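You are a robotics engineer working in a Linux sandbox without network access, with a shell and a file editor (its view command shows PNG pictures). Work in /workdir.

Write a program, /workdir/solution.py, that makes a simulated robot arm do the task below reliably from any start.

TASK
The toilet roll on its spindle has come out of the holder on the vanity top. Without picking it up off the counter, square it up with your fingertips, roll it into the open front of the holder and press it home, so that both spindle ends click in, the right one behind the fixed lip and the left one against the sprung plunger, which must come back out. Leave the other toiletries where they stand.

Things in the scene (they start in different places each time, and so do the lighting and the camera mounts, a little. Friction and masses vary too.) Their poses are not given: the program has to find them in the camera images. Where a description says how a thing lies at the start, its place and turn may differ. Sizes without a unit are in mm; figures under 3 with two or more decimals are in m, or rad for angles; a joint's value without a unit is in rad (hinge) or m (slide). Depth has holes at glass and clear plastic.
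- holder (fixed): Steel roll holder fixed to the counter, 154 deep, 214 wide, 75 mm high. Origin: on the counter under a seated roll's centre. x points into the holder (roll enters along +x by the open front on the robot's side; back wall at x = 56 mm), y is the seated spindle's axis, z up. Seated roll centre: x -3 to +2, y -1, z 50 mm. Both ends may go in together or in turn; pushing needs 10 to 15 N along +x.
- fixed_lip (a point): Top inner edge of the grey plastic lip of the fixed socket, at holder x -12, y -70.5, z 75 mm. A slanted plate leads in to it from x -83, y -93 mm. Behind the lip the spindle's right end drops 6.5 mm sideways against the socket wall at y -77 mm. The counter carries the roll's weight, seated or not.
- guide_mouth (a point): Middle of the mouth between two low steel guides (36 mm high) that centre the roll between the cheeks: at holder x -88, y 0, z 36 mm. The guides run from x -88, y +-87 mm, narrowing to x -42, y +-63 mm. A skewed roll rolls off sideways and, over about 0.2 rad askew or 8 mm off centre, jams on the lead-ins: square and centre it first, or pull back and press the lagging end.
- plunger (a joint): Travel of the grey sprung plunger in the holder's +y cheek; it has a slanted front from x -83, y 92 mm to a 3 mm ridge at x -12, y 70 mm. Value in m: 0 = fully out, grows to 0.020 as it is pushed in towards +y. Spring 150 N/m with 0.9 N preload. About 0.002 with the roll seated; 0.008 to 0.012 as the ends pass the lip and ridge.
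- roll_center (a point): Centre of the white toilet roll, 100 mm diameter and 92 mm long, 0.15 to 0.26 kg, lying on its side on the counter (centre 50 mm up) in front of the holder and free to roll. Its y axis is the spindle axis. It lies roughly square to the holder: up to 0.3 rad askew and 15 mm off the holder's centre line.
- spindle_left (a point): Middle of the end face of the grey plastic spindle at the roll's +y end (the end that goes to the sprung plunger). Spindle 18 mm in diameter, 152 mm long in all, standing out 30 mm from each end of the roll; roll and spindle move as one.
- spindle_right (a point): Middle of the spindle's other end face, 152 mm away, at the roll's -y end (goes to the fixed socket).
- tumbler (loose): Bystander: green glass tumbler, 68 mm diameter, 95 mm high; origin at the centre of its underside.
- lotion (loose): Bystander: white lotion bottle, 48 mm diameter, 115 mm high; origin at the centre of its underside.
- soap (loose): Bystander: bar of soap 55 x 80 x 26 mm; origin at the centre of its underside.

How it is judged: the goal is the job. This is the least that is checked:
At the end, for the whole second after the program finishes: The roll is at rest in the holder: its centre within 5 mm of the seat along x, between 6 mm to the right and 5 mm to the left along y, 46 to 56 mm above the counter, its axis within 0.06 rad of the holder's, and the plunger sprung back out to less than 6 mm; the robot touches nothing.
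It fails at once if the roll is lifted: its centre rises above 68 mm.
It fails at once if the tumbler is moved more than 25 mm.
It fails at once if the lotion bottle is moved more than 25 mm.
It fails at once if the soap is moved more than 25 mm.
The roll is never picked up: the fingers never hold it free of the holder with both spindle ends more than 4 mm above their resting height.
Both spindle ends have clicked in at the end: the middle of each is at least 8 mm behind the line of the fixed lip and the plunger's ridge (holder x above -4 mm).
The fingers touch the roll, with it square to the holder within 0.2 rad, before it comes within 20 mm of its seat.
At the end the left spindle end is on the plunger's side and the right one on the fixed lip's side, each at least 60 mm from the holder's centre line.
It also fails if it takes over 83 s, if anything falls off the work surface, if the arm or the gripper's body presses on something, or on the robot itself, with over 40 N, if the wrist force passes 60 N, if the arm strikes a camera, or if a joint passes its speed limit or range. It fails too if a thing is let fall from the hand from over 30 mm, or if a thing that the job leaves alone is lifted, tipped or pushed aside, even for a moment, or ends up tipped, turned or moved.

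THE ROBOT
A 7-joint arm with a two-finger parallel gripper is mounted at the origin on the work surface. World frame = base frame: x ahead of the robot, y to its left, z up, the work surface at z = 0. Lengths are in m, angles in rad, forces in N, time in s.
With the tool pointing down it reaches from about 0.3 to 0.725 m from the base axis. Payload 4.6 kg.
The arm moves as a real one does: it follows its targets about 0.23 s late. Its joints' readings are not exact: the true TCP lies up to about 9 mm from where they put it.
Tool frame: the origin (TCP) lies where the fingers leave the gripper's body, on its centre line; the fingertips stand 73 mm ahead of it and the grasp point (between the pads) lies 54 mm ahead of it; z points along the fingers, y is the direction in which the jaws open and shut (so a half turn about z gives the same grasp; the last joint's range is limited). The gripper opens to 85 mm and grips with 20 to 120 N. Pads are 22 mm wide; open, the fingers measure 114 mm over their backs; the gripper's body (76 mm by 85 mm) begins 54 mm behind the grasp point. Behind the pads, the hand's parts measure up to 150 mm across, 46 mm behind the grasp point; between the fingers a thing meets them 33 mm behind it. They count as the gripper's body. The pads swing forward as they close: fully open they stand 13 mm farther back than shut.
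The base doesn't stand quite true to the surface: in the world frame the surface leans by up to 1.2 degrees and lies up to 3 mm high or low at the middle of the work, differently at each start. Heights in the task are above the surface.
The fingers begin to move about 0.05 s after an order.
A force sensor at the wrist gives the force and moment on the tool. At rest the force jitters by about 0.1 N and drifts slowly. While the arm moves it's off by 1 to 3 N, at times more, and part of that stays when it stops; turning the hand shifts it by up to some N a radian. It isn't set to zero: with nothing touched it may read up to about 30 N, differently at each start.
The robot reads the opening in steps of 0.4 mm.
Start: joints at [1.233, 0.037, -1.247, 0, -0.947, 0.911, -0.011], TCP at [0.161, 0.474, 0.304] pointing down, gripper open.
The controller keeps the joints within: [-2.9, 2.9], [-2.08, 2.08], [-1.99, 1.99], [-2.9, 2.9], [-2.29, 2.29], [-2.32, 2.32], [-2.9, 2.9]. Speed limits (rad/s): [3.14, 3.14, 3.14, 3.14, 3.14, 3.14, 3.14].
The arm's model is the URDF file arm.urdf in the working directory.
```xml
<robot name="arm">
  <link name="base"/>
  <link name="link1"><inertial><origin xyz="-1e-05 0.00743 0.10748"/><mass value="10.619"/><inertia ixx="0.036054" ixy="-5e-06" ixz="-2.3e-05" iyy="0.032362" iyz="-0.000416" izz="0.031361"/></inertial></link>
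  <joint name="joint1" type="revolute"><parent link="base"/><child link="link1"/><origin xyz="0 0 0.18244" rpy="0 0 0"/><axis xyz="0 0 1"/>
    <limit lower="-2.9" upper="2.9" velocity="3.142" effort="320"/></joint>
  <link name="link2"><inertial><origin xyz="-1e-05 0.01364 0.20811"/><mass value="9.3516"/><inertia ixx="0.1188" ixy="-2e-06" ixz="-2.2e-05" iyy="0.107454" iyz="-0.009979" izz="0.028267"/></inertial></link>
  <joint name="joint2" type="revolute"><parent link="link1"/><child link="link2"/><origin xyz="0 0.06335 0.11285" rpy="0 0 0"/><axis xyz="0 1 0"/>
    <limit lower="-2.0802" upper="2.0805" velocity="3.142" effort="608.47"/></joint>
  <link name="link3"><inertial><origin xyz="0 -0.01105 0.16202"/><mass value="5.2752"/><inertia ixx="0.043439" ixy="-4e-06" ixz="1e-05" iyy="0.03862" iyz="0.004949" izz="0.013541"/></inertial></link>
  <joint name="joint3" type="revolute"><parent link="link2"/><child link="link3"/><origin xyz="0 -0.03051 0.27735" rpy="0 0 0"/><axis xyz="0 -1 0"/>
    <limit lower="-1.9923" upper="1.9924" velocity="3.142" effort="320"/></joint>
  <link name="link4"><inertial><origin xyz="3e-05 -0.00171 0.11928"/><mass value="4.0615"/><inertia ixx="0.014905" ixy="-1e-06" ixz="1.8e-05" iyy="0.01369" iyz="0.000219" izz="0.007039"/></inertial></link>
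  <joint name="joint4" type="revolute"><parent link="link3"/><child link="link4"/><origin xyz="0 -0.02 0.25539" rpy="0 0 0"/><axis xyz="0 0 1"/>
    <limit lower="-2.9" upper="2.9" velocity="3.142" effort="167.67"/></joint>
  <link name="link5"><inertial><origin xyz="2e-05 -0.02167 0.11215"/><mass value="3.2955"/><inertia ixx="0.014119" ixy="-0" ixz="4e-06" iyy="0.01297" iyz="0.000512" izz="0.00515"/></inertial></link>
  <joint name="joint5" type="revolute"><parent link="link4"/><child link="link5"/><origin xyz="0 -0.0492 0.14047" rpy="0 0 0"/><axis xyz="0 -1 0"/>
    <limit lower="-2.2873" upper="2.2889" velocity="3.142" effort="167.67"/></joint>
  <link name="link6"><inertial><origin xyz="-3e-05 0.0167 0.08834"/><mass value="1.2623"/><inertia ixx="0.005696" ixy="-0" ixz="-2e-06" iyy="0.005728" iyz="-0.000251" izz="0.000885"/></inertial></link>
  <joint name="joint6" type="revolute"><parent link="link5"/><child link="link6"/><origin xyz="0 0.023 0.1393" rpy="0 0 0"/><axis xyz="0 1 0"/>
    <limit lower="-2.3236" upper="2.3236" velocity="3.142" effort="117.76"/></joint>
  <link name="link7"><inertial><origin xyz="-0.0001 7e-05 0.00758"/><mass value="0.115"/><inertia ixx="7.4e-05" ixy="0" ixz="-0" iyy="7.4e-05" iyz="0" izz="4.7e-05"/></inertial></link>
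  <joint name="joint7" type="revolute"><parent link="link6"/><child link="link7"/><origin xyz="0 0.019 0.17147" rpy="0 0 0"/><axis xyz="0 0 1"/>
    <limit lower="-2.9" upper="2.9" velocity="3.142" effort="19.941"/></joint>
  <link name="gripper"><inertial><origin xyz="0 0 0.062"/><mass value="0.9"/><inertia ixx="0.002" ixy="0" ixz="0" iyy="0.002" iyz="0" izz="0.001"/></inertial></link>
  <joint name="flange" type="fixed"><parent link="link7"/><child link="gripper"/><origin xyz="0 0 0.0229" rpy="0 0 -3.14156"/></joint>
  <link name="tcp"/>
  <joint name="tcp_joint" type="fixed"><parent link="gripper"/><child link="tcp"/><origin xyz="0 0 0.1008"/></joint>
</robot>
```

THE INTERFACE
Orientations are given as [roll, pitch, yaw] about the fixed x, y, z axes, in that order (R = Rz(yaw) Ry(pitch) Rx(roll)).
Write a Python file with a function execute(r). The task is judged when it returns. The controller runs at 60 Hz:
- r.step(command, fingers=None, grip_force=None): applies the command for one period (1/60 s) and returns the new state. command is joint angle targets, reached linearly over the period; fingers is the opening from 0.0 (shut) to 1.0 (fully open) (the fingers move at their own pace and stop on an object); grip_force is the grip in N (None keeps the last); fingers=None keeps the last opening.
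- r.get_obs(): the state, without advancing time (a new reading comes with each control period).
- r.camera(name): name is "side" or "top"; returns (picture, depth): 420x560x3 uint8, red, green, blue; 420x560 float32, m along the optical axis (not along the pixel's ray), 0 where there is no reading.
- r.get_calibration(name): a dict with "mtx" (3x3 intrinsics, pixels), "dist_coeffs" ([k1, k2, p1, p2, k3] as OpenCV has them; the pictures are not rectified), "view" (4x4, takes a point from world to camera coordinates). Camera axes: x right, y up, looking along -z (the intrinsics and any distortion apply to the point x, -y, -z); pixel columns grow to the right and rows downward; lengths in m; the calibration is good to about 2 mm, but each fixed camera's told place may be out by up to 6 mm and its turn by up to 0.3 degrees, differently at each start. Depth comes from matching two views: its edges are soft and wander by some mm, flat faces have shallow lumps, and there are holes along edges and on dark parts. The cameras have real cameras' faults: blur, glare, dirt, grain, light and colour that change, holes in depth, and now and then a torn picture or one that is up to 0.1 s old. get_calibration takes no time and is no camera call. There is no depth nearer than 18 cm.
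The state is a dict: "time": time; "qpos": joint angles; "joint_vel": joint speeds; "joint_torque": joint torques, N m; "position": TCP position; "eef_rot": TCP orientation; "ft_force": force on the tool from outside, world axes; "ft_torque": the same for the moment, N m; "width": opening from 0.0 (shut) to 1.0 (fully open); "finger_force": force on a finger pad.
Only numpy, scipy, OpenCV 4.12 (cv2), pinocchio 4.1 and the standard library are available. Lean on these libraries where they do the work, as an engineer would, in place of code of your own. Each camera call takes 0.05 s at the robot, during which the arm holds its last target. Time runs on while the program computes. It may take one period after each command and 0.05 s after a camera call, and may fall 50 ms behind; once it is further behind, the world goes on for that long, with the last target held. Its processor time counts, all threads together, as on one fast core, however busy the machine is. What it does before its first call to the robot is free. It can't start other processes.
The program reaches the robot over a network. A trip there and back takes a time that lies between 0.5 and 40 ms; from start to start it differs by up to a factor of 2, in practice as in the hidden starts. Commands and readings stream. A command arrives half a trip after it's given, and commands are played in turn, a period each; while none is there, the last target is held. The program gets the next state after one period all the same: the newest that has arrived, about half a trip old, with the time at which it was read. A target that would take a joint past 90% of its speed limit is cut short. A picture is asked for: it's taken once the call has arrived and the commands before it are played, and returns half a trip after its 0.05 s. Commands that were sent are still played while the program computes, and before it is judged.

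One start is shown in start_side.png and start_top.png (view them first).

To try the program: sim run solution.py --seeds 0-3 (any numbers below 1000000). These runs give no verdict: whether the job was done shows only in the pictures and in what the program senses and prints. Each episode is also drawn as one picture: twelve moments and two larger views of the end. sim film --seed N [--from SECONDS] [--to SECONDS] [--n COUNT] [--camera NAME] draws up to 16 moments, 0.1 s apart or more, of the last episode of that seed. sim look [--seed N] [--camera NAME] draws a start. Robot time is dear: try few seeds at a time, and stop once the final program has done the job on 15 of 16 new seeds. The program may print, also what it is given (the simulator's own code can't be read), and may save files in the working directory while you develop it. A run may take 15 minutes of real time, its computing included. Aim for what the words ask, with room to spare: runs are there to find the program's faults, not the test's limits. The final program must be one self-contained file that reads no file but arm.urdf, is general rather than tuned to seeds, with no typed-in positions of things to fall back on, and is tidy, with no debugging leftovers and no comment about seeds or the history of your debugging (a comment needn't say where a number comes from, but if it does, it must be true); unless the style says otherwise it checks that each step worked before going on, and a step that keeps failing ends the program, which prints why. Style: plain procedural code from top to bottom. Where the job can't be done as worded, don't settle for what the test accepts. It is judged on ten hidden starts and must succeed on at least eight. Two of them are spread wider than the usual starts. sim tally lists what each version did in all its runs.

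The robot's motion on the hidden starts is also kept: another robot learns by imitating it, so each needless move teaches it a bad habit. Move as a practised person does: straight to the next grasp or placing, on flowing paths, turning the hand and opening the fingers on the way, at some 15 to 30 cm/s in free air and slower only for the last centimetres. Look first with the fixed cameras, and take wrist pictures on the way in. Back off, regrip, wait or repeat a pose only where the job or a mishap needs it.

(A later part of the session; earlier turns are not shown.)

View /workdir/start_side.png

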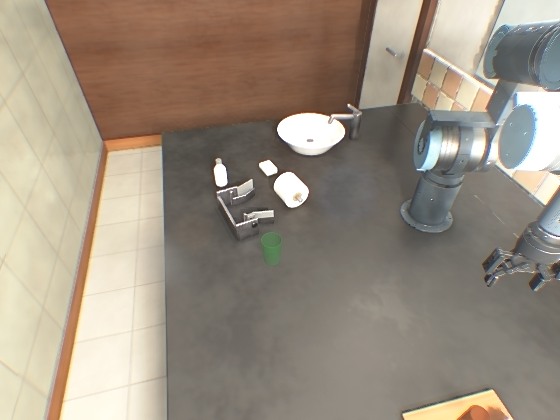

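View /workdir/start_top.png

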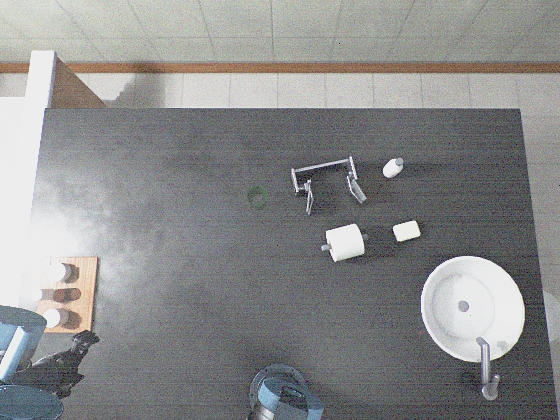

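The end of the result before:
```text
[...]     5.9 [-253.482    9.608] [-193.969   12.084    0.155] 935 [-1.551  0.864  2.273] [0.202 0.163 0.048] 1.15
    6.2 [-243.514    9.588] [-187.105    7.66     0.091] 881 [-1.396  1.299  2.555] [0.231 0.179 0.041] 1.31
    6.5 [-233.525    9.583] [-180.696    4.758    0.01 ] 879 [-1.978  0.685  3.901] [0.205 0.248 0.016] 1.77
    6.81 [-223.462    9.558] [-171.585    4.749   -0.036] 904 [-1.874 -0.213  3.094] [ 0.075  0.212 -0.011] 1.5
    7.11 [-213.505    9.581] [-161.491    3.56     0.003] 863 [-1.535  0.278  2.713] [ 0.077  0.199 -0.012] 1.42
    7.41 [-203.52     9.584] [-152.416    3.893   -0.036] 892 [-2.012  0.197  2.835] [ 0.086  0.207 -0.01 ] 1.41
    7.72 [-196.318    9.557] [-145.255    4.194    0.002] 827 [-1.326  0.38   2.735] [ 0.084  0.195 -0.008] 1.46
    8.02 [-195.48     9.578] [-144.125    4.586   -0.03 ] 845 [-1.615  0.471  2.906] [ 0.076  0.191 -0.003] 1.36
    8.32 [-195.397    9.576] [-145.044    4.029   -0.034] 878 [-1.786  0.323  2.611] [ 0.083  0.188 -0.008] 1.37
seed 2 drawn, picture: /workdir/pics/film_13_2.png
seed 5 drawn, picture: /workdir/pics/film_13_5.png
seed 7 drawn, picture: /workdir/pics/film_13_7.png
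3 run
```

```bash
cd /workdir; cat > solution.py <<'E'
"""Square a toilet roll with two fingertips, roll it into its holder and press it home.

Pushed well above its axle the roll cannot turn: it slides, lines up with both fingertips and can
be steered. Pushed just below the axle it rolls. One forward stroke uses the two in turn.

A pose is (x, y, yaw) on the counter. Roll and hand poses are in the holder's frame. A hand pose
is that of the point midway between the fingertips' front edges, with height and tilt appended.
"""
import cv2
import numpy as np
import pinocchio as pin
from scipy.interpolate import BPoly
from scipy.optimize import least_squares

DT = 1 / 60

ROLL_RADIUS, ROLL_HALF = 0.050, 0.046
SPINDLE_RADIUS, SPINDLE_HALF = 0.009, 0.076
# The holder as upright plates: x0, y0, x1, y1, half thickness, height.
PLUNGER = 1e-3 * np.array([(-12, 73, -82, 95, 3, 75), (-12, 78, 5, 78, 5, 75)])
HOLDER = np.vstack([PLUNGER, 1e-3 * np.array([
    (61, -80, 61, 110, 5, 60),                                     # back wall
    (62, -81, -12, -81, 4, 75), (62, 112, -12, 112, 4, 75),        # cheeks
    (-12, -73.5, -82, -96, 3, 75), (0, 80, 0, 110, 8, 58),         # fixed lead-in, plunger stem
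    (13, 62, 13, 69, 3, 75), (13, -66, 13, -77, 3, 75),            # spindle stops
    (-88, 89, -42, 65, 2, 36), (-42, 65, 10, 65, 2, 36),           # left guide
    (-88, -89, -42, -65, 2, 36), (-42, -65, 10, -65, 2, 36)])])    # right guide

AREA_MIN, AREA_MAX = np.array([0.20, -0.60]), np.array([1.00, 0.60])   # counter searched
CELL = 0.005

OPENING = 0.68                           # both fingertips well inside the roll's length
TIP_EDGE = np.array([0.011, 0, 0.067])   # the fingertips' front edge in the tool frame
TILT = 0.22                              # the fingertips lead, the hand stays clear of the roll
STEER_HEIGHT, ROLL_HEIGHT, CLEAR_HEIGHT = 0.074, 0.028, 0.135
GAP = 0.018                              # allowance for camera and arm error when closing in
FREE_SPEED, STEER_SPEED, ROLL_SPEED, PRESS_SPEED, SEAT_SPEED = 0.28, 0.05, 0.07, 0.025, 0.008
ACCELERATION = 0.6
PRESS_FORCE = 22.0
ATTEMPTS = 3

MODEL = pin.buildModelFromUrdf("arm.urdf")
DATA = MODEL.createData()
TCP = MODEL.getFrameId("tcp")


# Geometry

def to_frame(points, frame):
    c, s = np.cos(frame[2]), np.sin(frame[2])
    offset = points[:, :2] - frame[:2]
    return np.c_[offset @ [c, s], offset @ [-s, c], points[:, 2]]


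def relative(pose, frame):
    return to_frame(pose[None], frame)[0] - [0, 0, frame[2]]


def compose(frame, pose):
    c, s = np.cos(frame[2]), np.sin(frame[2])
    return frame[:3] + np.array([c * pose[0] - s * pose[1], s * pose[0] + c * pose[1], pose[2]])


def ease(share):
    share = np.clip(share, 0, 1)
    return share * share * (3 - 2 * share)


def edge_distance(a, b):
    """Signed distance to a solid, from the signed distances to two faces at right angles."""
    return np.hypot(np.maximum(a, 0), np.maximum(b, 0)) + np.minimum(np.maximum(a, b), 0)


def holder_distance(pose, points, plates=HOLDER):
    local = to_frame(points, pose)
    ux, uy = (plates[:, 2:4] - plates[:, :2]).T
    dx, dy = local[:, :1] - plates[:, 0], local[:, 1:2] - plates[:, 1]
    along = np.clip((dx * ux + dy * uy) / (ux * ux + uy * uy), 0, 1)
    beside = np.hypot(dx - along * ux, dy - along * uy) - plates[:, 4]
    return edge_distance(beside, local[:, 2:] - plates[:, 5]).min(axis=1)


def roll_distance(pose, points):
    local = to_frame(points, pose)
    radial, axial = np.hypot(local[:, 0], local[:, 2] - ROLL_RADIUS), np.abs(local[:, 1])
    return np.minimum(edge_distance(radial - ROLL_RADIUS, axial - ROLL_HALF),
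                      edge_distance(radial - SPINDLE_RADIUS, axial - SPINDLE_HALF))


# Seeing

def open_camera(r, name):
    """The camera's place and each pixel's ray per metre of depth, in the world frame."""
    calibration = r.get_calibration(name)
    pixels = np.mgrid[:560, :420].T.reshape(-1, 1, 2).astype(np.float32)
    x, y = cv2.undistortPoints(pixels, calibration["mtx"], calibration["dist_coeffs"])[:, 0].T
    place = np.linalg.inv(calibration["view"]).astype(np.float32)
    return {"name": name, "origin": place[:3, 3:], "rays": place[:3, :3] @ [x, -y, -np.ones_like(x)]}


def scan(r, camera, frames):
    """World points over the searched area, from the mean of some depth pictures."""
    depths = np.array([r.camera(camera["name"])[1].ravel() for _ in range(frames)])
    readings = (depths > 0).sum(axis=0, dtype=np.float32)
    x, y, z = camera["origin"] + camera["rays"] * (depths.sum(axis=0) / np.maximum(readings, 1))
    keep = ((readings > 0) & (np.abs(z) < 0.15) & (x > AREA_MIN[0]) & (x < AREA_MAX[0])
            & (y > AREA_MIN[1]) & (y < AREA_MAX[1]))
    return np.c_[x[keep], y[keep], z[keep]].astype(float)


def fit_counter(points):
    """The counter's plane as z = a x + b y + c."""
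    points = points[::10]
    basis = np.c_[points[:, :2], np.ones(len(points))]
    plane = np.zeros(3)
    for band in (0.025, 0.010, 0.005, 0.005):
        near = np.abs(points[:, 2] - basis @ plane) < band
        plane = np.linalg.lstsq(basis[near], points[near, 2], rcond=None)[0]
    return plane


def standing(points, plane):
    """The points of things that stand on the counter, with z as the height above it."""
    height = points[:, 2] - points[:, :2] @ plane[:2] - plane[2]
    keep = (height > 0.02) & (height < 0.11)
    return np.c_[points[keep, :2], height[keep]]


def plan_view(points):
    view = np.zeros(np.round((AREA_MAX - AREA_MIN) / CELL).astype(int) + 1, np.float32)
    view[tuple(np.round((points[:, :2] - AREA_MIN) / CELL).astype(int).T)] = 1
    return view


def search(distance, points, level, yaws):
    """Rough pose at which a shape's section at the given height best matches the plan view."""
    half = 30
    grid = CELL * np.mgrid[-half:half + 1, -half:half + 1].reshape(2, -1).T
    gap = distance(np.zeros(3), np.c_[grid, np.full(len(grid), level)]).reshape(2 * half + 1, -1)
    solid, empty = gap < 0.002, (gap > 0.012) & (gap < 0.03)
    pattern = (solid / solid.sum() - empty / empty.sum()).astype(np.float32)
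    view = plan_view(points[points[:, 2] > level])
    scores = np.array([
        cv2.filter2D(view, -1, cv2.warpAffine(
            pattern, cv2.getRotationMatrix2D((half, half), np.degrees(yaw), 1), pattern.shape),
            borderType=cv2.BORDER_CONSTANT)
        for yaw in yaws])
    turn, *cell = np.unravel_index(scores.argmax(), scores.shape)
    return np.r_[AREA_MIN + CELL * np.array(cell), yaws[turn]]


def refine(distance, pose, points):
    """Fit a shape to the points near it. None if too few of them lie on its surface."""
    points = points[np.hypot(*(points[:, :2] - pose[:2]).T) < 0.15]
    points = points[distance(pose, points) < 0.02]
    if len(points) < 300:
        return None
    fit = least_squares(distance, pose, args=(points,), loss="cauchy", f_scale=0.0025,
                        x_scale=[1, 1, 15], ftol=1e-4, max_nfev=25)
    return fit.x if (np.abs(fit.fun) < 0.005).sum() >= 300 else None


def survey(r):
    """Find counter, holder and roll with both cameras. Returns (scene, roll), or None."""
    top, side = open_camera(r, "top"), open_camera(r, "side")
    for camera in (top, side):
        points = scan(r, camera, 3)
        camera["plane"] = fit_counter(points)
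        camera["points"] = standing(points, camera["plane"])
    holder = search(holder_distance, top["points"], 0.03, np.arange(-1.2, 1.21, 0.08))
    roll = search(roll_distance, top["points"], 0.08, holder[2] + np.arange(-0.6, 0.61, 0.15))
    for camera in (top, side):
        camera["holder"] = refine(holder_distance, holder, camera["points"])
        camera["roll"] = refine(roll_distance, roll, camera["points"])
        if camera["holder"] is None or camera["roll"] is None:
            return None
    holder, roll, plane = ((top[key] + side[key]) / 2 for key in ("holder", "roll", "plane"))
    # The counter's height is known to 3 mm beforehand, which is as good as the cameras tell it.
    level = plane @ [roll[0], roll[1], 1]
    plane[2] += np.clip(level / 2, -0.003, 0.003) - level
    return {"holder": holder, "plane": plane, "side": side}, relative(roll, holder)


def look(r, scene, expected, frames=1):
    """The roll's pose from the side camera, whose view the arm leaves free."""
    side = scene["side"]
    guess = compose(side["holder"], expected)
    for retry in range(ATTEMPTS):
        points = standing(scan(r, side, frames + retry), side["plane"])
        if retry:
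            guess = search(roll_distance, points, 0.08, side["holder"][2] + np.arange(-0.6, 0.61, 0.15))
        roll = refine(roll_distance, guess, points)
        if roll is not None:
            return relative(roll, side["holder"])
    raise RuntimeError("the side camera has lost sight of the roll")


# Moving

def drive(r, arm, scene, hand):
    """Command a hand pose for one period."""
    x, y, yaw = compose(scene["holder"], hand)
    rotation = pin.rpy.rpyToMatrix(np.pi, -hand[4], yaw)
    position = np.array([x, y, hand[3] + scene["plane"] @ [x, y, 1]]) - rotation @ TIP_EDGE
    q = arm["q"]
    for _ in range(2):
        jacobian = pin.computeFrameJacobian(MODEL, DATA, q, TCP, pin.LOCAL_WORLD_ALIGNED)
        tool = pin.updateFramePlacement(MODEL, DATA, TCP)
        error = np.r_[position - tool.translation, pin.log3(rotation @ tool.rotation.T)]
        q = q + jacobian.T @ np.linalg.solve(jacobian @ jacobian.T + 1e-5 * np.eye(6), error)
    arm.update(q=q, hand=hand, state=r.step(q, fingers=OPENING))


def hand_reading(arm, scene):
    """The hand pose that the joints report; it trails the commanded one."""
    angles = arm["state"]["eef_rot"]
    x, y, z = arm["state"]["position"] + pin.rpy.rpyToMatrix(*angles) @ TIP_EDGE
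    return np.r_[relative(np.array([x, y, angles[2]]), scene["holder"]),
                 z - scene["plane"] @ [x, y, 1], -angles[1]]


def load(arm):
    return np.linalg.norm(arm["state"]["ft_force"] - arm["tare"])


def fly(r, arm, scene, controls, end_speed=0.0):
    """Move through free air along the Bezier curve from the hand over the given control poses."""
    path = BPoly(np.array([arm["hand"], *controls])[:, None], [0, 1])(np.linspace(0, 1, 200))
    steps = np.diff(path[:, [0, 1, 3]], axis=0)
    lengths = np.linalg.norm(steps, axis=1) + 1e-9
    gone = np.cumsum(lengths) - lengths / 2
    bend = np.linalg.norm(np.gradient(steps / lengths[:, None], axis=0), axis=1) / lengths
    squared = np.minimum(FREE_SPEED ** 2, ACCELERATION / (bend + 1e-6))
    squared[0], squared[-1] = ACCELERATION * lengths[0], ACCELERATION * lengths[-1] + end_speed ** 2
    speeds = np.sqrt((squared + 2 * ACCELERATION * np.abs(gone - gone[:, None])).min(axis=1))
    times = np.r_[0, np.cumsum(lengths / speeds)]
    forces = []
    for time in np.linspace(0, times[-1], int(times[-1] / DT) + 2)[1:]:
        drive(r, arm, scene, np.array([np.interp(time, times, column) for column in path.T]))
        forces.append(arm["state"]["ft_force"])
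    arm["tare"] = np.median(forces[-10:], axis=0)


def standoff(height):
    """How far behind the roll's axis the fingertips' front edge is when the fingers touch it."""
    tangent = ROLL_RADIUS * (1 - np.sin(TILT))
    rise = max(height, tangent) - ROLL_RADIUS
    return np.sqrt(max(ROLL_RADIUS ** 2 - rise ** 2, 0)) - max(tangent - height, 0) * np.tan(TILT)


def hand_behind(roll, height, gap=0.0):
    return np.r_[compose(roll, [-standoff(height) - gap, 0, 0]), height, TILT]


def roll_ahead(hand):
    """Where a roll lying squarely against this hand would be."""
    return compose(hand, [standoff(hand[3]), 0, 0])


def track(r, arm, scene):
    """One picture in mid-stroke: where the roll will be once the hand has caught up."""
    expected = roll_ahead(hand_reading(arm, scene))
    return look(r, scene, expected) + roll_ahead(arm["hand"]) - expected


# The steps of the job

def reach_behind(r, arm, scene, roll):
    """Swing down behind the roll and arrive moving towards it."""
    behind = hand_behind(roll, STEER_HEIGHT, GAP + 0.025)
    fly(r, arm, scene, [behind + [0, 0, 0, 0.13, 0], behind, hand_behind(roll, STEER_HEIGHT, GAP)],
        STEER_SPEED)
    for gap in np.arange(GAP, 0, -STEER_SPEED * DT)[1:]:
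        drive(r, arm, scene, hand_behind(roll, STEER_HEIGHT, gap))


def square_up(r, arm, scene, roll):
    """Slide the roll on to the centre line, square to the holder. False if room runs out first."""
    height, pressure, touched = STEER_HEIGHT, 1.0, False
    while True:
        start = roll_ahead(arm["hand"])
        sideways = abs(hand_behind(roll, height)[1])
        length = min(max(0.035 + 0.06 * abs(roll[2]), 3.5 * sideways), max(-0.09 - roll[0], 0.03))
        for share in np.linspace(0, 1, int(length / (STEER_SPEED * DT)) + 1)[1:]:
            # A light touch means the roll is turning away, a heavy one that it is being wedged.
            touched = touched or arm["state"]["finger_force"] > 0.1
            if touched:
                pressure += 0.15 * (arm["state"]["finger_force"] - pressure)
                height += DT * np.interp(pressure, [0.3, 0.8, 2.5, 6.0], [0.03, 0, 0, -0.05])
                height = np.clip(height, STEER_HEIGHT - 0.018, STEER_HEIGHT + 0.012)
            change = [length * share, -roll[1] * ease(share), -start[2] * ease(share)]
            drive(r, arm, scene, hand_behind(start + change, height))
            if load(arm) > PRESS_FORCE:
                return False
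        roll = track(r, arm, scene)
        if touched and abs(roll[1]) < 0.007 and abs(roll[2]) < 0.12:
            return True
        if not touched or roll_ahead(arm["hand"])[0] > -0.075:
            return False


def roll_in(r, arm, scene):
    """Lower the fingers on the way and roll the roll up to the lead-ins. False if it jams."""
    start, height = roll_ahead(arm["hand"]), arm["hand"][3]
    length = max(-0.035 - start[0], 0.015)
    gone, time = 0.0, 0.0
    while gone < length or time < 0.6:
        time += DT
        gone += DT * np.interp(length - gone, [0, 0.025], [PRESS_SPEED, ROLL_SPEED])
        lowered = height + (ROLL_HEIGHT - height) * ease(time / 0.6)
        drive(r, arm, scene, hand_behind(start + [gone, 0, 0], lowered))
        if load(arm) > PRESS_FORCE:
            return False
    return True


def press_home(r, arm, scene, remaining):
    """Push, slowing towards the seat that lies the given distance ahead, until the roll stops."""
    while load(arm) < PRESS_FORCE and remaining > -0.02:
        step = DT * np.interp(remaining, [0, 0.01], [SEAT_SPEED, PRESS_SPEED])
        drive(r, arm, scene, arm["hand"] + [step, 0, 0, 0, 0])
        remaining -= step


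def let_go(r, arm, scene):
    hand = arm["hand"]
    fly(r, arm, scene, [hand + [-0.025, 0, 0, 0, 0], hand + [-0.045, 0, 0, 0.015, 0]])


def execute(r):
    scene, roll = survey(r)
    state = r.get_obs()
    arm = {"q": state["qpos"], "state": state}
    arm["hand"] = hand_reading(arm, scene)
    reach_behind(r, arm, scene, roll)
    if square_up(r, arm, scene, roll) and roll_in(r, arm, scene):
        press_home(r, arm, scene, -track(r, arm, scene)[0])
    expected = roll_ahead(hand_reading(arm, scene))
    let_go(r, arm, scene)
    look(r, scene, expected, 3)
E
cat > dbg.txt <<'E'

# ---- development wrapper
import pickle
np.set_printoptions(suppress=True,precision=1,linewidth=200)
_log=[];_G={}
def _wrap(name):
    f=globals()[name]
    def g(r,*a,**k):
        n=len(_log);out=f(r,*a,**k);seg=np.array(_log[n:])
        s=''
        if name=='survey' and out: s=(out[0]['holder']*1e3,out[1]*1e3);_G['scene']=out[0]
        elif name in('look','track'): s=out*1e3
        elif len(seg): s=f'{out} hand {seg[-1,1:5]*1e3} ffmax {seg[:,10].max():.1f} ffend {seg[-8:,10].mean():.1f} load {seg[:,9].max():.1f}'
        else: s=out
        print(f"{r.get_obs()['time']:.2f} {name} {s}")
        return out
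    globals()[name]=g
for _n in ('survey','look','square_up','roll_in','press_home','let_go','pull_back','plunger_travel'):
    if _n in globals(): _wrap(_n)
_drive=drive
def drive(r,arm,scene,hand):
    _drive(r,arm,scene,hand);s=arm['state']
    _log.append(np.r_[s['time'],hand[:4],hand_reading(arm,scene)[:4],load(arm) if 'tare' in arm else 0,s['finger_force'],s['ft_force']-arm.get('tare',0),s['width'],s['qpos']])
_ex=execute
def execute(r):
    try: _ex(r)
    finally:
        sc=_G['scene']
        pickle.dump((np.array(_log),sc,[r.camera('side') for i in range(3)]),open('data/run_%d_%d.pkl'%tuple(sc['holder'][:2]*1e3),'wb'))
E
cat solution.py dbg.txt > dev.py; sim run dev.py --seeds 2,7
```

```text
seed 2: ran (10.52 s, 0.09 s of it while the program computed)
  peaks (forces smoothed over 0.04 s; joint_speed as a share of its limit): {'wrist_N': 24.44, 'joint_speed': 0.18}
  printed:
    0.42 survey (array([ 700.3,  -62.2, -253.3]), array([-191.4,    5.1, -264.8]))
    4.43 look [-141.4   -1.6  -31.5]
    4.43 square_up True hand [-177.8    0.1    0.    74. ] ffmax 2.7 ffend 1.1 load 7.4
    6.07 roll_in True hand [-81.    0.1   0.   28. ] ffmax 3.8 ffend 3.4 load 10.3
    6.12 look [-33.7   0.6  26.4]
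    8.36 press_home None hand [-48.3   0.1   0.   28. ] ffmax 11.4 ffend 10.6 load 22.5
    8.91 let_go None hand [-93.3   0.1   0.   43. ] ffmax 12.3 ffend 0.0 load 23.6
    9.07 look [ 2.5 -0.5 43.4]
seed 7: ran (10.77 s, 0.14 s of it while the program computed)
  peaks (forces smoothed over 0.04 s; joint_speed as a share of its limit): {'wrist_N': 23.52, 'joint_speed': 0.24}
  printed:
    0.46 survey (array([ 702.9,  -29.7, -157.9]), array([-199.3,   11.1,  195.6]))
    4.28 look [-166.2    5.    25.3]
    4.28 square_up True hand [-196.9   -0.1    0.    74. ] ffmax 1.8 ffend 1.4 load 5.3
    6.17 roll_in True hand [-81.1  -0.1   0.   28. ] ffmax 1.6 ffend 0.8 load 4.6
    6.23 look [-36.1   1.4  19.2]
    8.60 press_home None hand [-44.9  -0.1   0.   28. ] ffmax 10.8 ffend 10.0 load 22.0
    9.15 let_go None hand [-89.9  -0.1   0.   43. ] ffmax 11.7 ffend 0.0 load 23.9
    9.31 look [ 2.5 -1.6  9.6]
seed 2 drawn, picture: /workdir/pics/film_15_2.png
seed 7 drawn, picture: /workdir/pics/film_15_7.png
2 run
```

```bash
cd /workdir; cat > plot.py <<'E'
import pickle,glob,sys,os,cv2,numpy as np
fs=sorted(glob.glob('data/run_*'),key=os.path.getmtime)[-int(sys.argv[1]):]
rows=[]
for f in fs:
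    L,sc,fr=pickle.load(open(f,'rb'))
    im=np.full((300,600,3),255,np.uint8);t=(L[:,0]-2.5)/(L[-1,0]-2.5)*600
    for v in range(0,30,5): cv2.line(im,(0,260-v*10),(600,260-v*10),(220,220,220))
    for y,c in ((L[:,9],(0,0,255)),(L[:,10]*2,(0,160,0)),(L[:,13],(255,0,0)),((L[:,5]+.28)*100,(0,0,0)),(L[:,8]*100,(200,0,200))):
        cv2.polylines(im,[np.c_[t,260-y*10].astype(np.int32)],False,c)
    cv2.putText(im,f[9:-4],(5,25),0,.6,(0,0,0))
    s=sc['side'];d=np.r_[s['holder'][:2],.05]-s['origin'][:,0];i=((d@s['rays'])/np.linalg.norm(s['rays'],axis=0)).argmax();v,u=divmod(i,560)
    c=np.mean([x[0] for x in fr],0).astype(np.uint8)[v-45:v+45,u-40:u+50,::-1]
    rows.append(np.hstack([im,cv2.resize(c,(300,300),interpolation=2)]))
if len(rows)%2: rows.append(rows[0]*0)
cv2.imwrite('pics/plot.png',np.vstack([np.hstack(rows[i:i+2]) for i in range(0,len(rows),2)]))
E
python plot.py 2
```

View /workdir/pics/plot.png

View /workdir/pics/film_15_2.png

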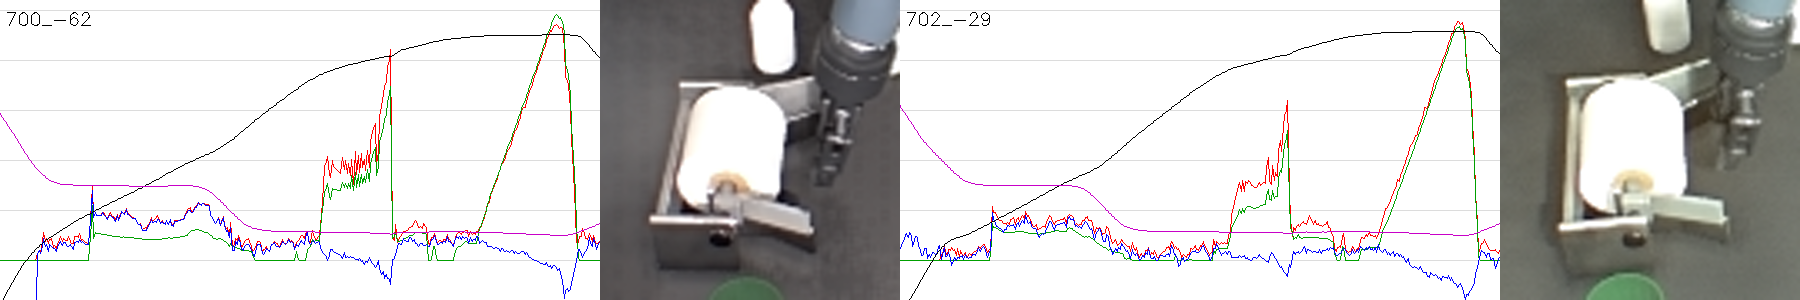

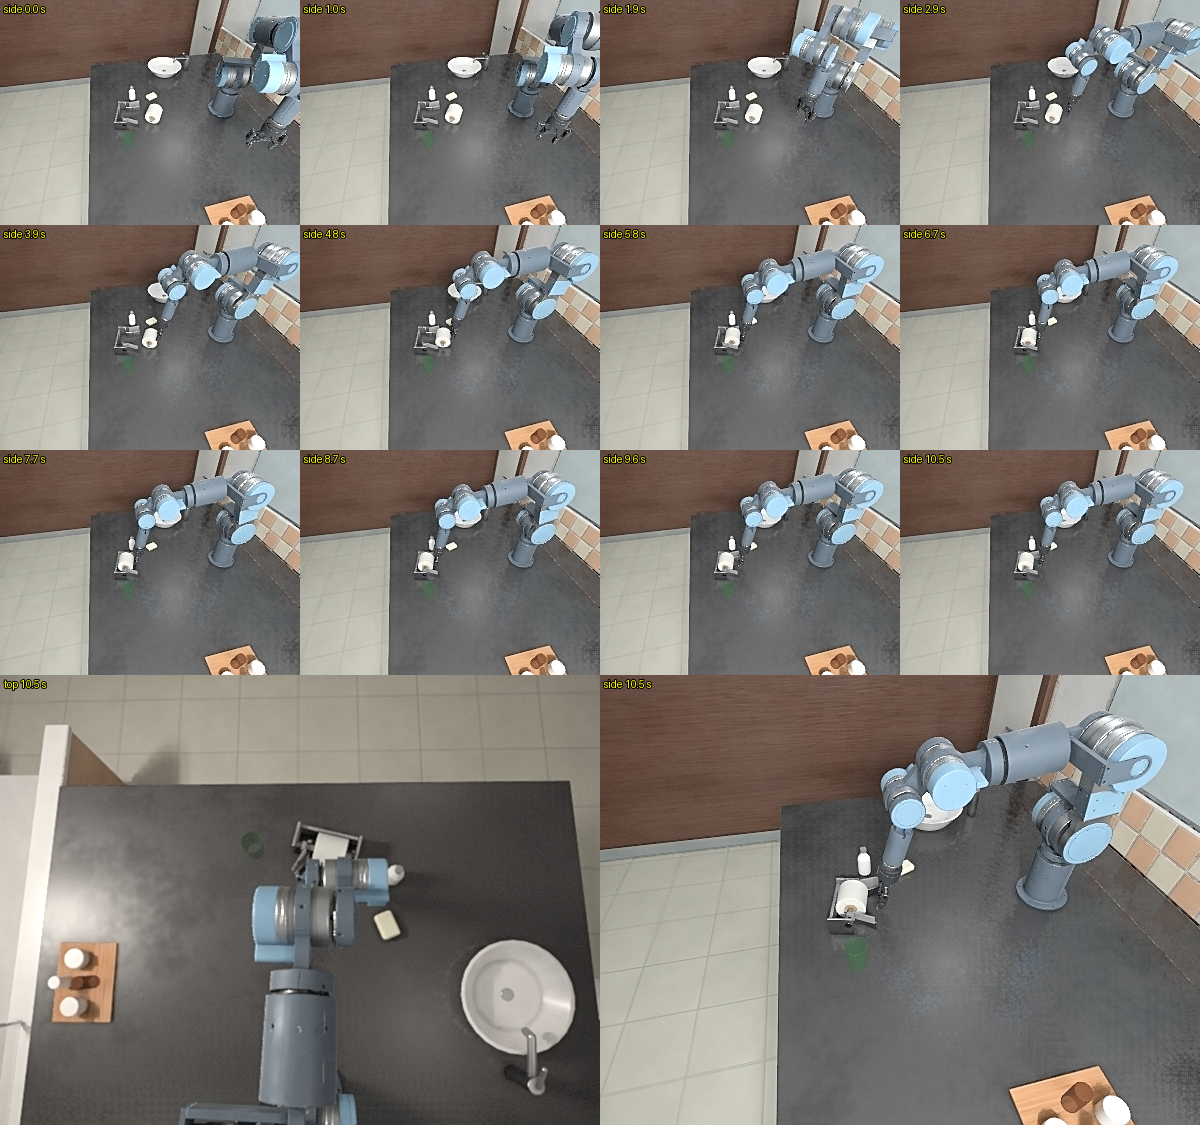

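```bash
cd /workdir; python - <<'E'
s=open('solution.py').read()
s=s.replace("TILT = 0.22                              # the fingertips lead, the hand stays clear of the roll","TILT = 0.13                              # the fingertips lead, so that they push below the axle")
s=s.replace("0.074, 0.028, 0.135","0.074, 0.032, 0.135")
s=s.replace("0.28, 0.05, 0.07, 0.025, 0.008","0.28, 0.05, 0.08, 0.03, 0.015")
s=s.replace("PRESS_FORCE = 22.0\n","SEAT_FORCE, JAM_FORCE, PRESS_FORCE = 13.0, 20.0, 32.0\nMIN_POINTS = 250\n")
s=s.replace("TIP_EDGE = np.array([0.011, 0, 0.067]) ","TIP_EDGE = np.array([0.011, 0, 0.067]) ")
s=s.replace("len(points) < 300","len(points) < MIN_POINTS").replace(">= 300",">= MIN_POINTS")
s=s.replace('''        roll = refine(roll_distance, guess, points)
''','''        points = points[roll_distance(guess, points) < 0.02]
        roll = refine(roll_distance, guess, points[holder_distance(side["holder"], points) > 0.006])
''')
s=s.replace('''

# Moving
''','''

def plunger_travel(r, scene):
    """How far the plunger is in, compared with the survey. None if it is hidden."""
    side = scene["side"]
    shifts = np.arange(-0.004, 0.0161, 0.001)
    found = []
    for points in (side["points"], standing(scan(r, side, 2), side["plane"])):
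        x, y, z = (local := to_frame(points, side["holder"])).T
        front = local[(x > -0.08) & (x < -0.02) & (y > 0.06) & (y < 0.12) & (z > 0.045) & (z < 0.07)]
        if len(front) < 25:
            return None
        gaps = np.array([holder_distance(np.array([0, shift, 0]), front, PLUNGER) for shift in shifts])
        found.append(shifts[np.log1p((gaps / 0.003) ** 2).sum(axis=1).argmin()])
    return found[1] - found[0]


# Moving
''')
i=s.index('def hand_behind')
s=s[:i]+'''def hand_at(roll, height, gap=0.0, way=1):
    """The hand pose that pushes the roll in (way 1) or, from its far side, draws it out (way -1)."""
    offset = standoff(height) + gap + (1 - way) * TIP_EDGE[0]
    return np.r_[compose(roll, [-way * offset, 0, 0]), height, TILT]


def roll_at(hand, way=1):
    """Where a roll lying squarely against this hand would be."""
    return compose(hand, -hand_at(np.zeros(3), hand[3], way=way))


def track(r, arm, scene):
    """One picture in mid-stroke: where the roll will be once the hand has caught up."""
    expected = roll_at(hand_reading(arm, scene))
    return look(r, scene, expected) + roll_at(arm["hand"]) - expected


def slide(r, arm, scene, change, way=1):
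    """Change the roll's pose with the fingertips high on it. False if they miss it or it jams."""
    start, height = roll_at(arm["hand"], way), arm["hand"][3]
    pressure, touched = 1.0, False
    for share in np.linspace(0, 1, int(abs(change[0]) / (STEER_SPEED * DT)) + 2)[1:]:
        # A light touch means that the roll is turning away, a heavy one that it is being wedged.
        per_finger = max(arm["state"]["finger_force"], load(arm) / 2 - 2.0)
        touched = touched or per_finger > 0.1
        if touched:
            pressure += 0.15 * (per_finger - pressure)
            height += DT * np.interp(pressure, [0.3, 0.8, 2.5, 6.0], [0.03, 0, 0, -0.05])
            height = np.clip(height, STEER_HEIGHT - 0.018, STEER_HEIGHT + 0.012)
        roll = start + np.multiply(change, [share, ease(share), ease(share)])
        drive(r, arm, scene, hand_at(roll, height, way=way))
        if load(arm) > JAM_FORCE:
            return False
    return touched


# The steps of the job

def reach_behind(r, arm, scene, roll):
    """Swing down behind the roll and arrive moving towards it."""
    behind = hand_at(roll, STEER_HEIGHT, GAP + 0.025)
    fly(r, arm, scene, [behind + [0, 0, 0, 0.13, 0], behind, hand_at(roll, STEER_HEIGHT, GAP)],
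        STEER_SPEED)
    forces = []
    for gap in np.arange(GAP, 0, -STEER_SPEED * DT)[1:]:
        drive(r, arm, scene, hand_at(roll, STEER_HEIGHT, gap))
        forces.append(arm["state"]["ft_force"])
    arm["tare"] = np.median(forces, axis=0)


def square_up(r, arm, scene, roll):
    """Slide the roll on to the centre line, square to the holder. Its pose, or None on failure."""
    while True:
        sideways = abs(hand_at(roll, STEER_HEIGHT)[1])
        room = max(-0.09 - roll[0], 0.025)
        length = min(max(0.035 + 0.06 * abs(roll[2]), 3.5 * sideways), room)
        if not slide(r, arm, scene, [length, -roll[1], -arm["hand"][2]]):
            return None
        roll = track(r, arm, scene)
        if abs(roll[1]) < 0.007 and abs(roll[2]) < 0.12:
            return roll
        if roll_at(arm["hand"])[0] > -0.07:
            return None


def roll_in(r, arm, scene, seat):
    """Lower the fingers on the way and roll the roll up to the lead-ins. False if it jams."""
    roll, height = roll_at(arm["hand"]), arm["hand"][3]
    end, time = seat - 0.04, 0.0
    while roll[0] < end or time < LOWERING_TIME:
        time += DT
        roll[0] += DT * np.interp(end - roll[0], [0, 0.025], [PRESS_SPEED, ROLL_SPEED])
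        drive(r, arm, scene, hand_at(roll, height + (ROLL_HEIGHT - height) * ease(time / LOWERING_TIME)))
        if load(arm) > JAM_FORCE:
            return False
    roll = track(r, arm, scene)
    return roll[0] > -0.06 and abs(roll[2]) < 0.2


def press_home(r, arm, scene, seat):
    """Push firmly past the lip and the ridge, then lightly against the stops behind them."""
    while True:
        remaining = seat - roll_at(hand_reading(arm, scene))[0]
        limit = PRESS_FORCE if remaining > 0.008 else SEAT_FORCE
        if load(arm) > limit or roll_at(arm["hand"])[0] > seat + 0.025:
            return
        step = DT * np.interp(remaining, [0.003, 0.012], [SEAT_SPEED, PRESS_SPEED])
        drive(r, arm, scene, arm["hand"] + [step, 0, 0, 0, 0])


def let_go(r, arm, scene):
    """Draw the fingers off the roll and return its pose."""
    hand, expected = arm["hand"], roll_at(hand_reading(arm, scene))
    fly(r, arm, scene, [hand + [-0.03, 0, 0, 0, 0], hand + [-0.05, 0, 0, 0.015, 0]])
    return look(r, scene, expected, 3)


def seated(r, scene, roll):
    """Whether both spindle ends are behind the lip's line and the plunger is out again."""
    lagging_end = roll[0] - SPINDLE_HALF * abs(roll[2])
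    if lagging_end < -0.006 or abs(roll[1]) > 0.008:
        return False
    travel = plunger_travel(r, scene)
    return travel is None or travel < 0.007


def press_lagging_end(r, arm, scene, roll, seat):
    hand = hand_at(np.array([roll[0], np.clip(0.1 * roll[2], -0.008, 0.008), 0]), ROLL_HEIGHT, GAP)
    fly(r, arm, scene, [hand], PRESS_SPEED)
    press_home(r, arm, scene, seat + 0.008)


def pull_back(r, arm, scene, roll):
    """Reach over the roll, draw it out in front of the holder and return its pose."""
    rise = np.array([0, 0, 0, 0.11, 0])
    near, far = hand_at(roll, STEER_HEIGHT, 2 * GAP), hand_at(roll, STEER_HEIGHT, GAP, way=-1)
    fly(r, arm, scene, [near + rise, far + rise, far + rise, far])
    slide(r, arm, scene, [RUN_UP - roll[0] - GAP, -roll[1], -roll[2]], way=-1)
    hand = arm["hand"]
    fly(r, arm, scene, [hand + [GAP, 0, 0, 0.02, 0], hand + [0, 0, 0, CLEAR_HEIGHT - hand[3], 0]])
    return look(r, scene, roll_at(hand, way=-1), 3)


def fit_roll(r):
    for _ in range(ATTEMPTS):
        if found := survey(r):
            break
    else:
        raise RuntimeError("the cameras cannot find the holder and the roll")
    scene, roll = found
    state = r.get_obs()
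    arm = {"q": state["qpos"], "state": state, "tare": state["ft_force"]}
    arm["hand"] = hand_reading(arm, scene)

    for attempt in range(ATTEMPTS):
        if attempt and roll[0] > RUN_UP + 0.03:
            roll = pull_back(r, arm, scene, roll)
        reach_behind(r, arm, scene, roll)
        roll = square_up(r, arm, scene, roll)
        if roll is None:
            trouble, roll = "the roll will not square up", let_go(r, arm, scene)
            continue

        # The seat's x as the arm reckons it: the roll on the fingers ties the camera to the arm.
        seat = roll_at(arm["hand"])[0] - roll[0]
        if not roll_in(r, arm, scene, seat):
            trouble, roll = "the roll jams in the holder's mouth", let_go(r, arm, scene)
            continue

        press_home(r, arm, scene, seat)
        roll = let_go(r, arm, scene)
        if seated(r, scene, roll):
            return
        press_lagging_end(r, arm, scene, roll, seat)
        trouble, roll = "the spindle ends do not both click in", let_go(r, arm, scene)
        if seated(r, scene, roll):
            return
        if roll[0] + SPINDLE_HALF * abs(roll[2]) > -0.008:
            break   # an end that has clicked in cannot be drawn out again
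    raise RuntimeError(trouble)


def execute(r):
    try:
        fit_roll(r)
        print("The roll is seated in the holder.")
    except RuntimeError as reason:
        print(f"Stopped: {reason}.")
'''
s=s.replace("ACCELERATION = 0.6\n","ACCELERATION = 0.6\nLOWERING_TIME = 0.6\nRUN_UP = -0.17                           # a jammed roll is drawn back to this x\n")
open('solution.py','w').write(s)
E
cat > off.py <<'E'
from solution import *
import pickle,glob,itertools
np.set_printoptions(suppress=True,precision=2,linewidth=200)
class R:
    def __init__(s,f): s.f=itertools.cycle(f)
    def camera(s,n): return next(s.f)
for f in sorted(glob.glob('data/run_*')):
    L,sc,fr=pickle.load(open(f,'rb'));r=R(fr)
    o=[]
    for P in (sc['side']['points'],standing(scan(r,sc['side'],3),sc['side']['plane'])):
        x,y,z=to_frame(P,sc['side']['holder']).T;e=y-np.interp(x,[-.083,-.012],[.092,.070]);m=(x>-.075)&(x<-.025)&(e>-.003)&(e<.03)&(z>.045)&(z<.07);o+=[m.sum(),np.median(e[m])*1e3]
    print(f,look(r,sc,np.zeros(3),3)*1e3,plunger_travel(r,sc),np.array(o),round(o[3]-o[1],1))
E
python off.py
cat > kin.py <<'E'
from solution import *
import solution
np.set_printoptions(suppress=True,precision=2,linewidth=200)
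q0=np.array([1.233, 0.037, -1.247, 0, -0.947, 0.911, -0.011]);lim=np.array([2.9,2.08,1.99,2.9,2.29,2.32,2.9])
class R:
    def __init__(s): s.Q=[]
    def step(s,q,fingers=None):
        s.Q.append(q);pin.framesForwardKinematics(MODEL,DATA,q);M=DATA.oMf[TCP]
        return dict(position=M.translation.copy(),eef_rot=pin.rpy.matrixToRpy(M.rotation),ft_force=np.zeros(3),finger_force=1.,qpos=q)
for H in [(x,y,t) for x in(.6,.8) for y in(-.3,0,.3) for t in(-.5,.5)]:
    r=R();sc=dict(holder=np.array(H),plane=np.zeros(3));arm=dict(q=q0,state=r.step(q0),tare=0);arm['hand']=hand_reading(arm,sc)
    reach_behind(r,arm,sc,np.array([-.22,0,0]))
    for x in np.linspace(-.22,0,200): drive(r,arm,sc,hand_at(np.array([x,0,0]),np.interp(x,[-.17,-.12],[.074,.03])))
    Q=np.array(r.Q);print(H,(lim-abs(Q).max(0)).min().round(2),(abs(np.diff(Q,axis=0)).max()*60).round(2),Q[-1],abs(hand_reading(arm,sc)-arm['hand']).max().round(5))
E
python kin.py; cat solution.py dbg.txt > dev.py; sim run dev.py --seeds 0,1,5,6 | grep -v picture; python plot.py 4; python off.py
```

View /workdir/pics/plot.png

```text
data/run_700_-62.pkl [ 1.34 -1.23 50.9 ] 0.002 [69.    3.99 70.    5.79] 1.8
data/run_702_-29.pkl [ 1.8  -1.5  -3.28] 0.002 [76.    5.12 82.    6.62] 1.5
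(0.6, -0.3, -0.5) -0.06 1.01 [-0.47  0.3  -1.44 -0.   -0.67  0.6   0.03] 0.0
(0.6, -0.3, 0.5) 0.09 1.32 [-0.63  0.47 -1.24  0.12 -0.65  0.73 -1.15] 0.0
(0.6, 0, -0.5) -0.01 0.87 [ 0.1   0.14 -1.61 -0.08 -0.77  0.52  0.62] 0.0
(0.6, 0, 0.5) -0.02 1.15 [-0.13  0.13 -1.62  0.08 -0.75  0.54 -0.64] 0.0
(0.6, 0.3, -0.5) 0.6 2.3 [ 0.61  0.48 -1.23 -0.12 -0.67  0.71  1.13] 0.0
(0.6, 0.3, 0.5) -0.05 0.69 [ 0.45  0.31 -1.43  0.01 -0.68  0.59 -0.06] 0.0
(0.8, -0.3, -0.5) 0.28 0.72 [-0.34  0.97 -0.62 -0.02 -0.43  1.    0.16] 0.0
(0.8, -0.3, 0.5) 0.24 0.94 [-0.47  1.2  -0.3   0.11 -0.3   1.26 -0.97] 0.0
(0.8, 0, -0.5) 0.47 0.54 [ 0.07  0.79 -0.84 -0.07 -0.52  0.88  0.58] 0.0
(0.8, 0, 0.5) 0.3 0.79 [-0.09  0.79 -0.85  0.07 -0.51  0.89 -0.6 ] 0.0
(0.8, 0.3, -0.5) 0.74 0.96 [ 0.46  1.21 -0.3  -0.11 -0.3   1.26  0.96] 0.0
(0.8, 0.3, 0.5) 0.45 0.61 [ 0.33  0.97 -0.62  0.02 -0.43  1.   -0.17] 0.0
seed 0: ran (9.31 s, 0.09 s of it while the program computed)
  peaks (forces smoothed over 0.04 s; joint_speed as a share of its limit): {'wrist_N': 19.01, 'joint_speed': 0.2}
  printed:
    0.41 survey (array([ 717. ,  -11.2, -299.9]), array([-182.5,   10.5,  135.6]))
    4.08 look [-152.3    2.6  -12.7]
    4.08 square_up [-0.1  0.  -0. ] hand [-183.7   -0.1    0.    74. ] ffmax 1.4 ffend 1.2 load 3.7
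    5.58 look [-40.5  -1.2   3.7]
    5.58 roll_in True hand [-86.1  -0.1   0.   32. ] ffmax 1.5 ffend 0.0 load 4.1
    7.00 press_home None hand [-45.4  -0.1   0.   32. ] ffmax 6.7 ffend 3.3 load 17.0
    7.74 look [ 0.6 -2.1 30.3]
    7.74 let_go [ 0. -0.  0.] hand [-95.4  -0.1   0.   47. ] ffmax 9.6 ffend 0.0 load 20.4
    7.85 plunger_travel 0.002
    The roll is seated in the holder.
seed 1: ran (9.23 s, 0.12 s of it while the program computed)
  peaks (forces smoothed over 0.04 s; joint_speed as a share of its limit): {'wrist_N': 18.54, 'joint_speed': 0.2}
  printed:
    0.44 survey (array([664.3, 210.8, 273.5]), array([-198.8,   -3. ,  -48.9]))
    3.67 look [-174.6   -4.8  -28.2]
    3.67 square_up [-0.2 -0.  -0. ] hand [-205.2    0.     0.    74. ] ffmax 2.8 ffend 2.3 load 6.0
    5.46 look [-39.1  -4.9  -1.5]
    5.46 roll_in True hand [-85.1   0.    0.   32. ] ffmax 2.2 ffend 0.0 load 4.7
    6.92 press_home None hand [-43.6   0.    0.   32. ] ffmax 7.5 ffend 3.7 load 18.5
    7.67 look [  3.3  -7.8 -23.8]
    7.67 let_go [ 0. -0. -0.] hand [-93.6   0.    0.   47. ] ffmax 9.4 ffend 0.0 load 18.9
    7.78 plunger_travel 0.0
    The roll is seated in the holder.
seed 5: ran (9.23 s, 0.11 s of it while the program computed)
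  peaks (forces smoothed over 0.04 s; joint_speed as a share of its limit): {'wrist_N': 20.31, 'joint_speed': 0.23}
  printed:
    0.42 survey (array([ 672.1,  132.6, -131.7]), array([-208.3,   -4.1, -278.9]))
    3.81 look [-167.9   -3.6  -56.6]
    3.81 square_up [-0.2 -0.  -0. ] hand [-200.9    0.1    0.    74. ] ffmax 1.9 ffend 1.0 load 4.1
    5.51 look [-42.4  -1.7  -9.5]
    5.51 roll_in True hand [-87.5   0.1   0.   32. ] ffmax 1.4 ffend 0.3 load 4.2
    6.92 press_home None hand [-46.8   0.1   0.   32. ] ffmax 8.8 ffend 3.6 load 22.5
    7.67 look [ 1.3 -1.6  5.9]
    7.67 let_go [ 0. -0.  0.] hand [-96.8   0.1   0.   47. ] ffmax 10.2 ffend 0.0 load 21.5
    7.78 plunger_travel 0.001
    The roll is seated in the holder.
seed 6: ran (9.65 s, 0.07 s of it while the program computed)
  peaks (forces smoothed over 0.04 s; joint_speed as a share of its limit): {'wrist_N': 18.21, 'joint_speed': 0.26}
  printed:
    0.38 survey (array([ 681.8, -122.3,  -78.8]), array([-174.7,    2. ,  -89.6]))
    4.41 look [-145.6    2.    -5.2]
    4.41 square_up [-0.1  0.   0. ] hand [-178.7    0.     0.    74. ] ffmax 2.2 ffend 2.0 load 5.2
    5.83 look [-40.5   0.1  55.1]
    5.83 roll_in True hand [-87.7   0.    0.   32. ] ffmax 2.2 ffend 0.0 load 5.5
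    7.34 press_home None hand [-45.5   0.    0.   32. ] ffmax 7.2 ffend 4.1 load 17.8
    8.08 look [ 2.5 -2.2 27.9]
    8.08 let_go [ 0. -0.  0.] hand [-95.5   0.    0.   47. ] ffmax 9.4 ffend 0.0 load 18.7
    8.19 plunger_travel 0.002
    The roll is seated in the holder.
4 run
data/run_664_210.pkl [  3.55  -7.37 -18.56] 0.0 [77.    0.75 85.    2.54] 1.8
data/run_672_132.pkl [ 0.91 -1.29  4.36] 0.002 [82.    5.12 89.    6.25] 1.1
data/run_681_-122.pkl [ 2.31 -2.76 18.21] 0.001 [64.    5.62 63.    6.05] 0.4
data/run_700_-62.pkl [ 1.34 -1.23 50.9 ] 0.002 [69.    3.99 70.    5.79] 1.8
data/run_702_-29.pkl [ 1.8  -1.5  -3.28] 0.002 [76.    5.12 82.    6.62] 1.5
data/run_717_-11.pkl [ 1.08 -2.2  14.75] 0.002 [73.    4.12 78.    6.5 ] 2.4
```

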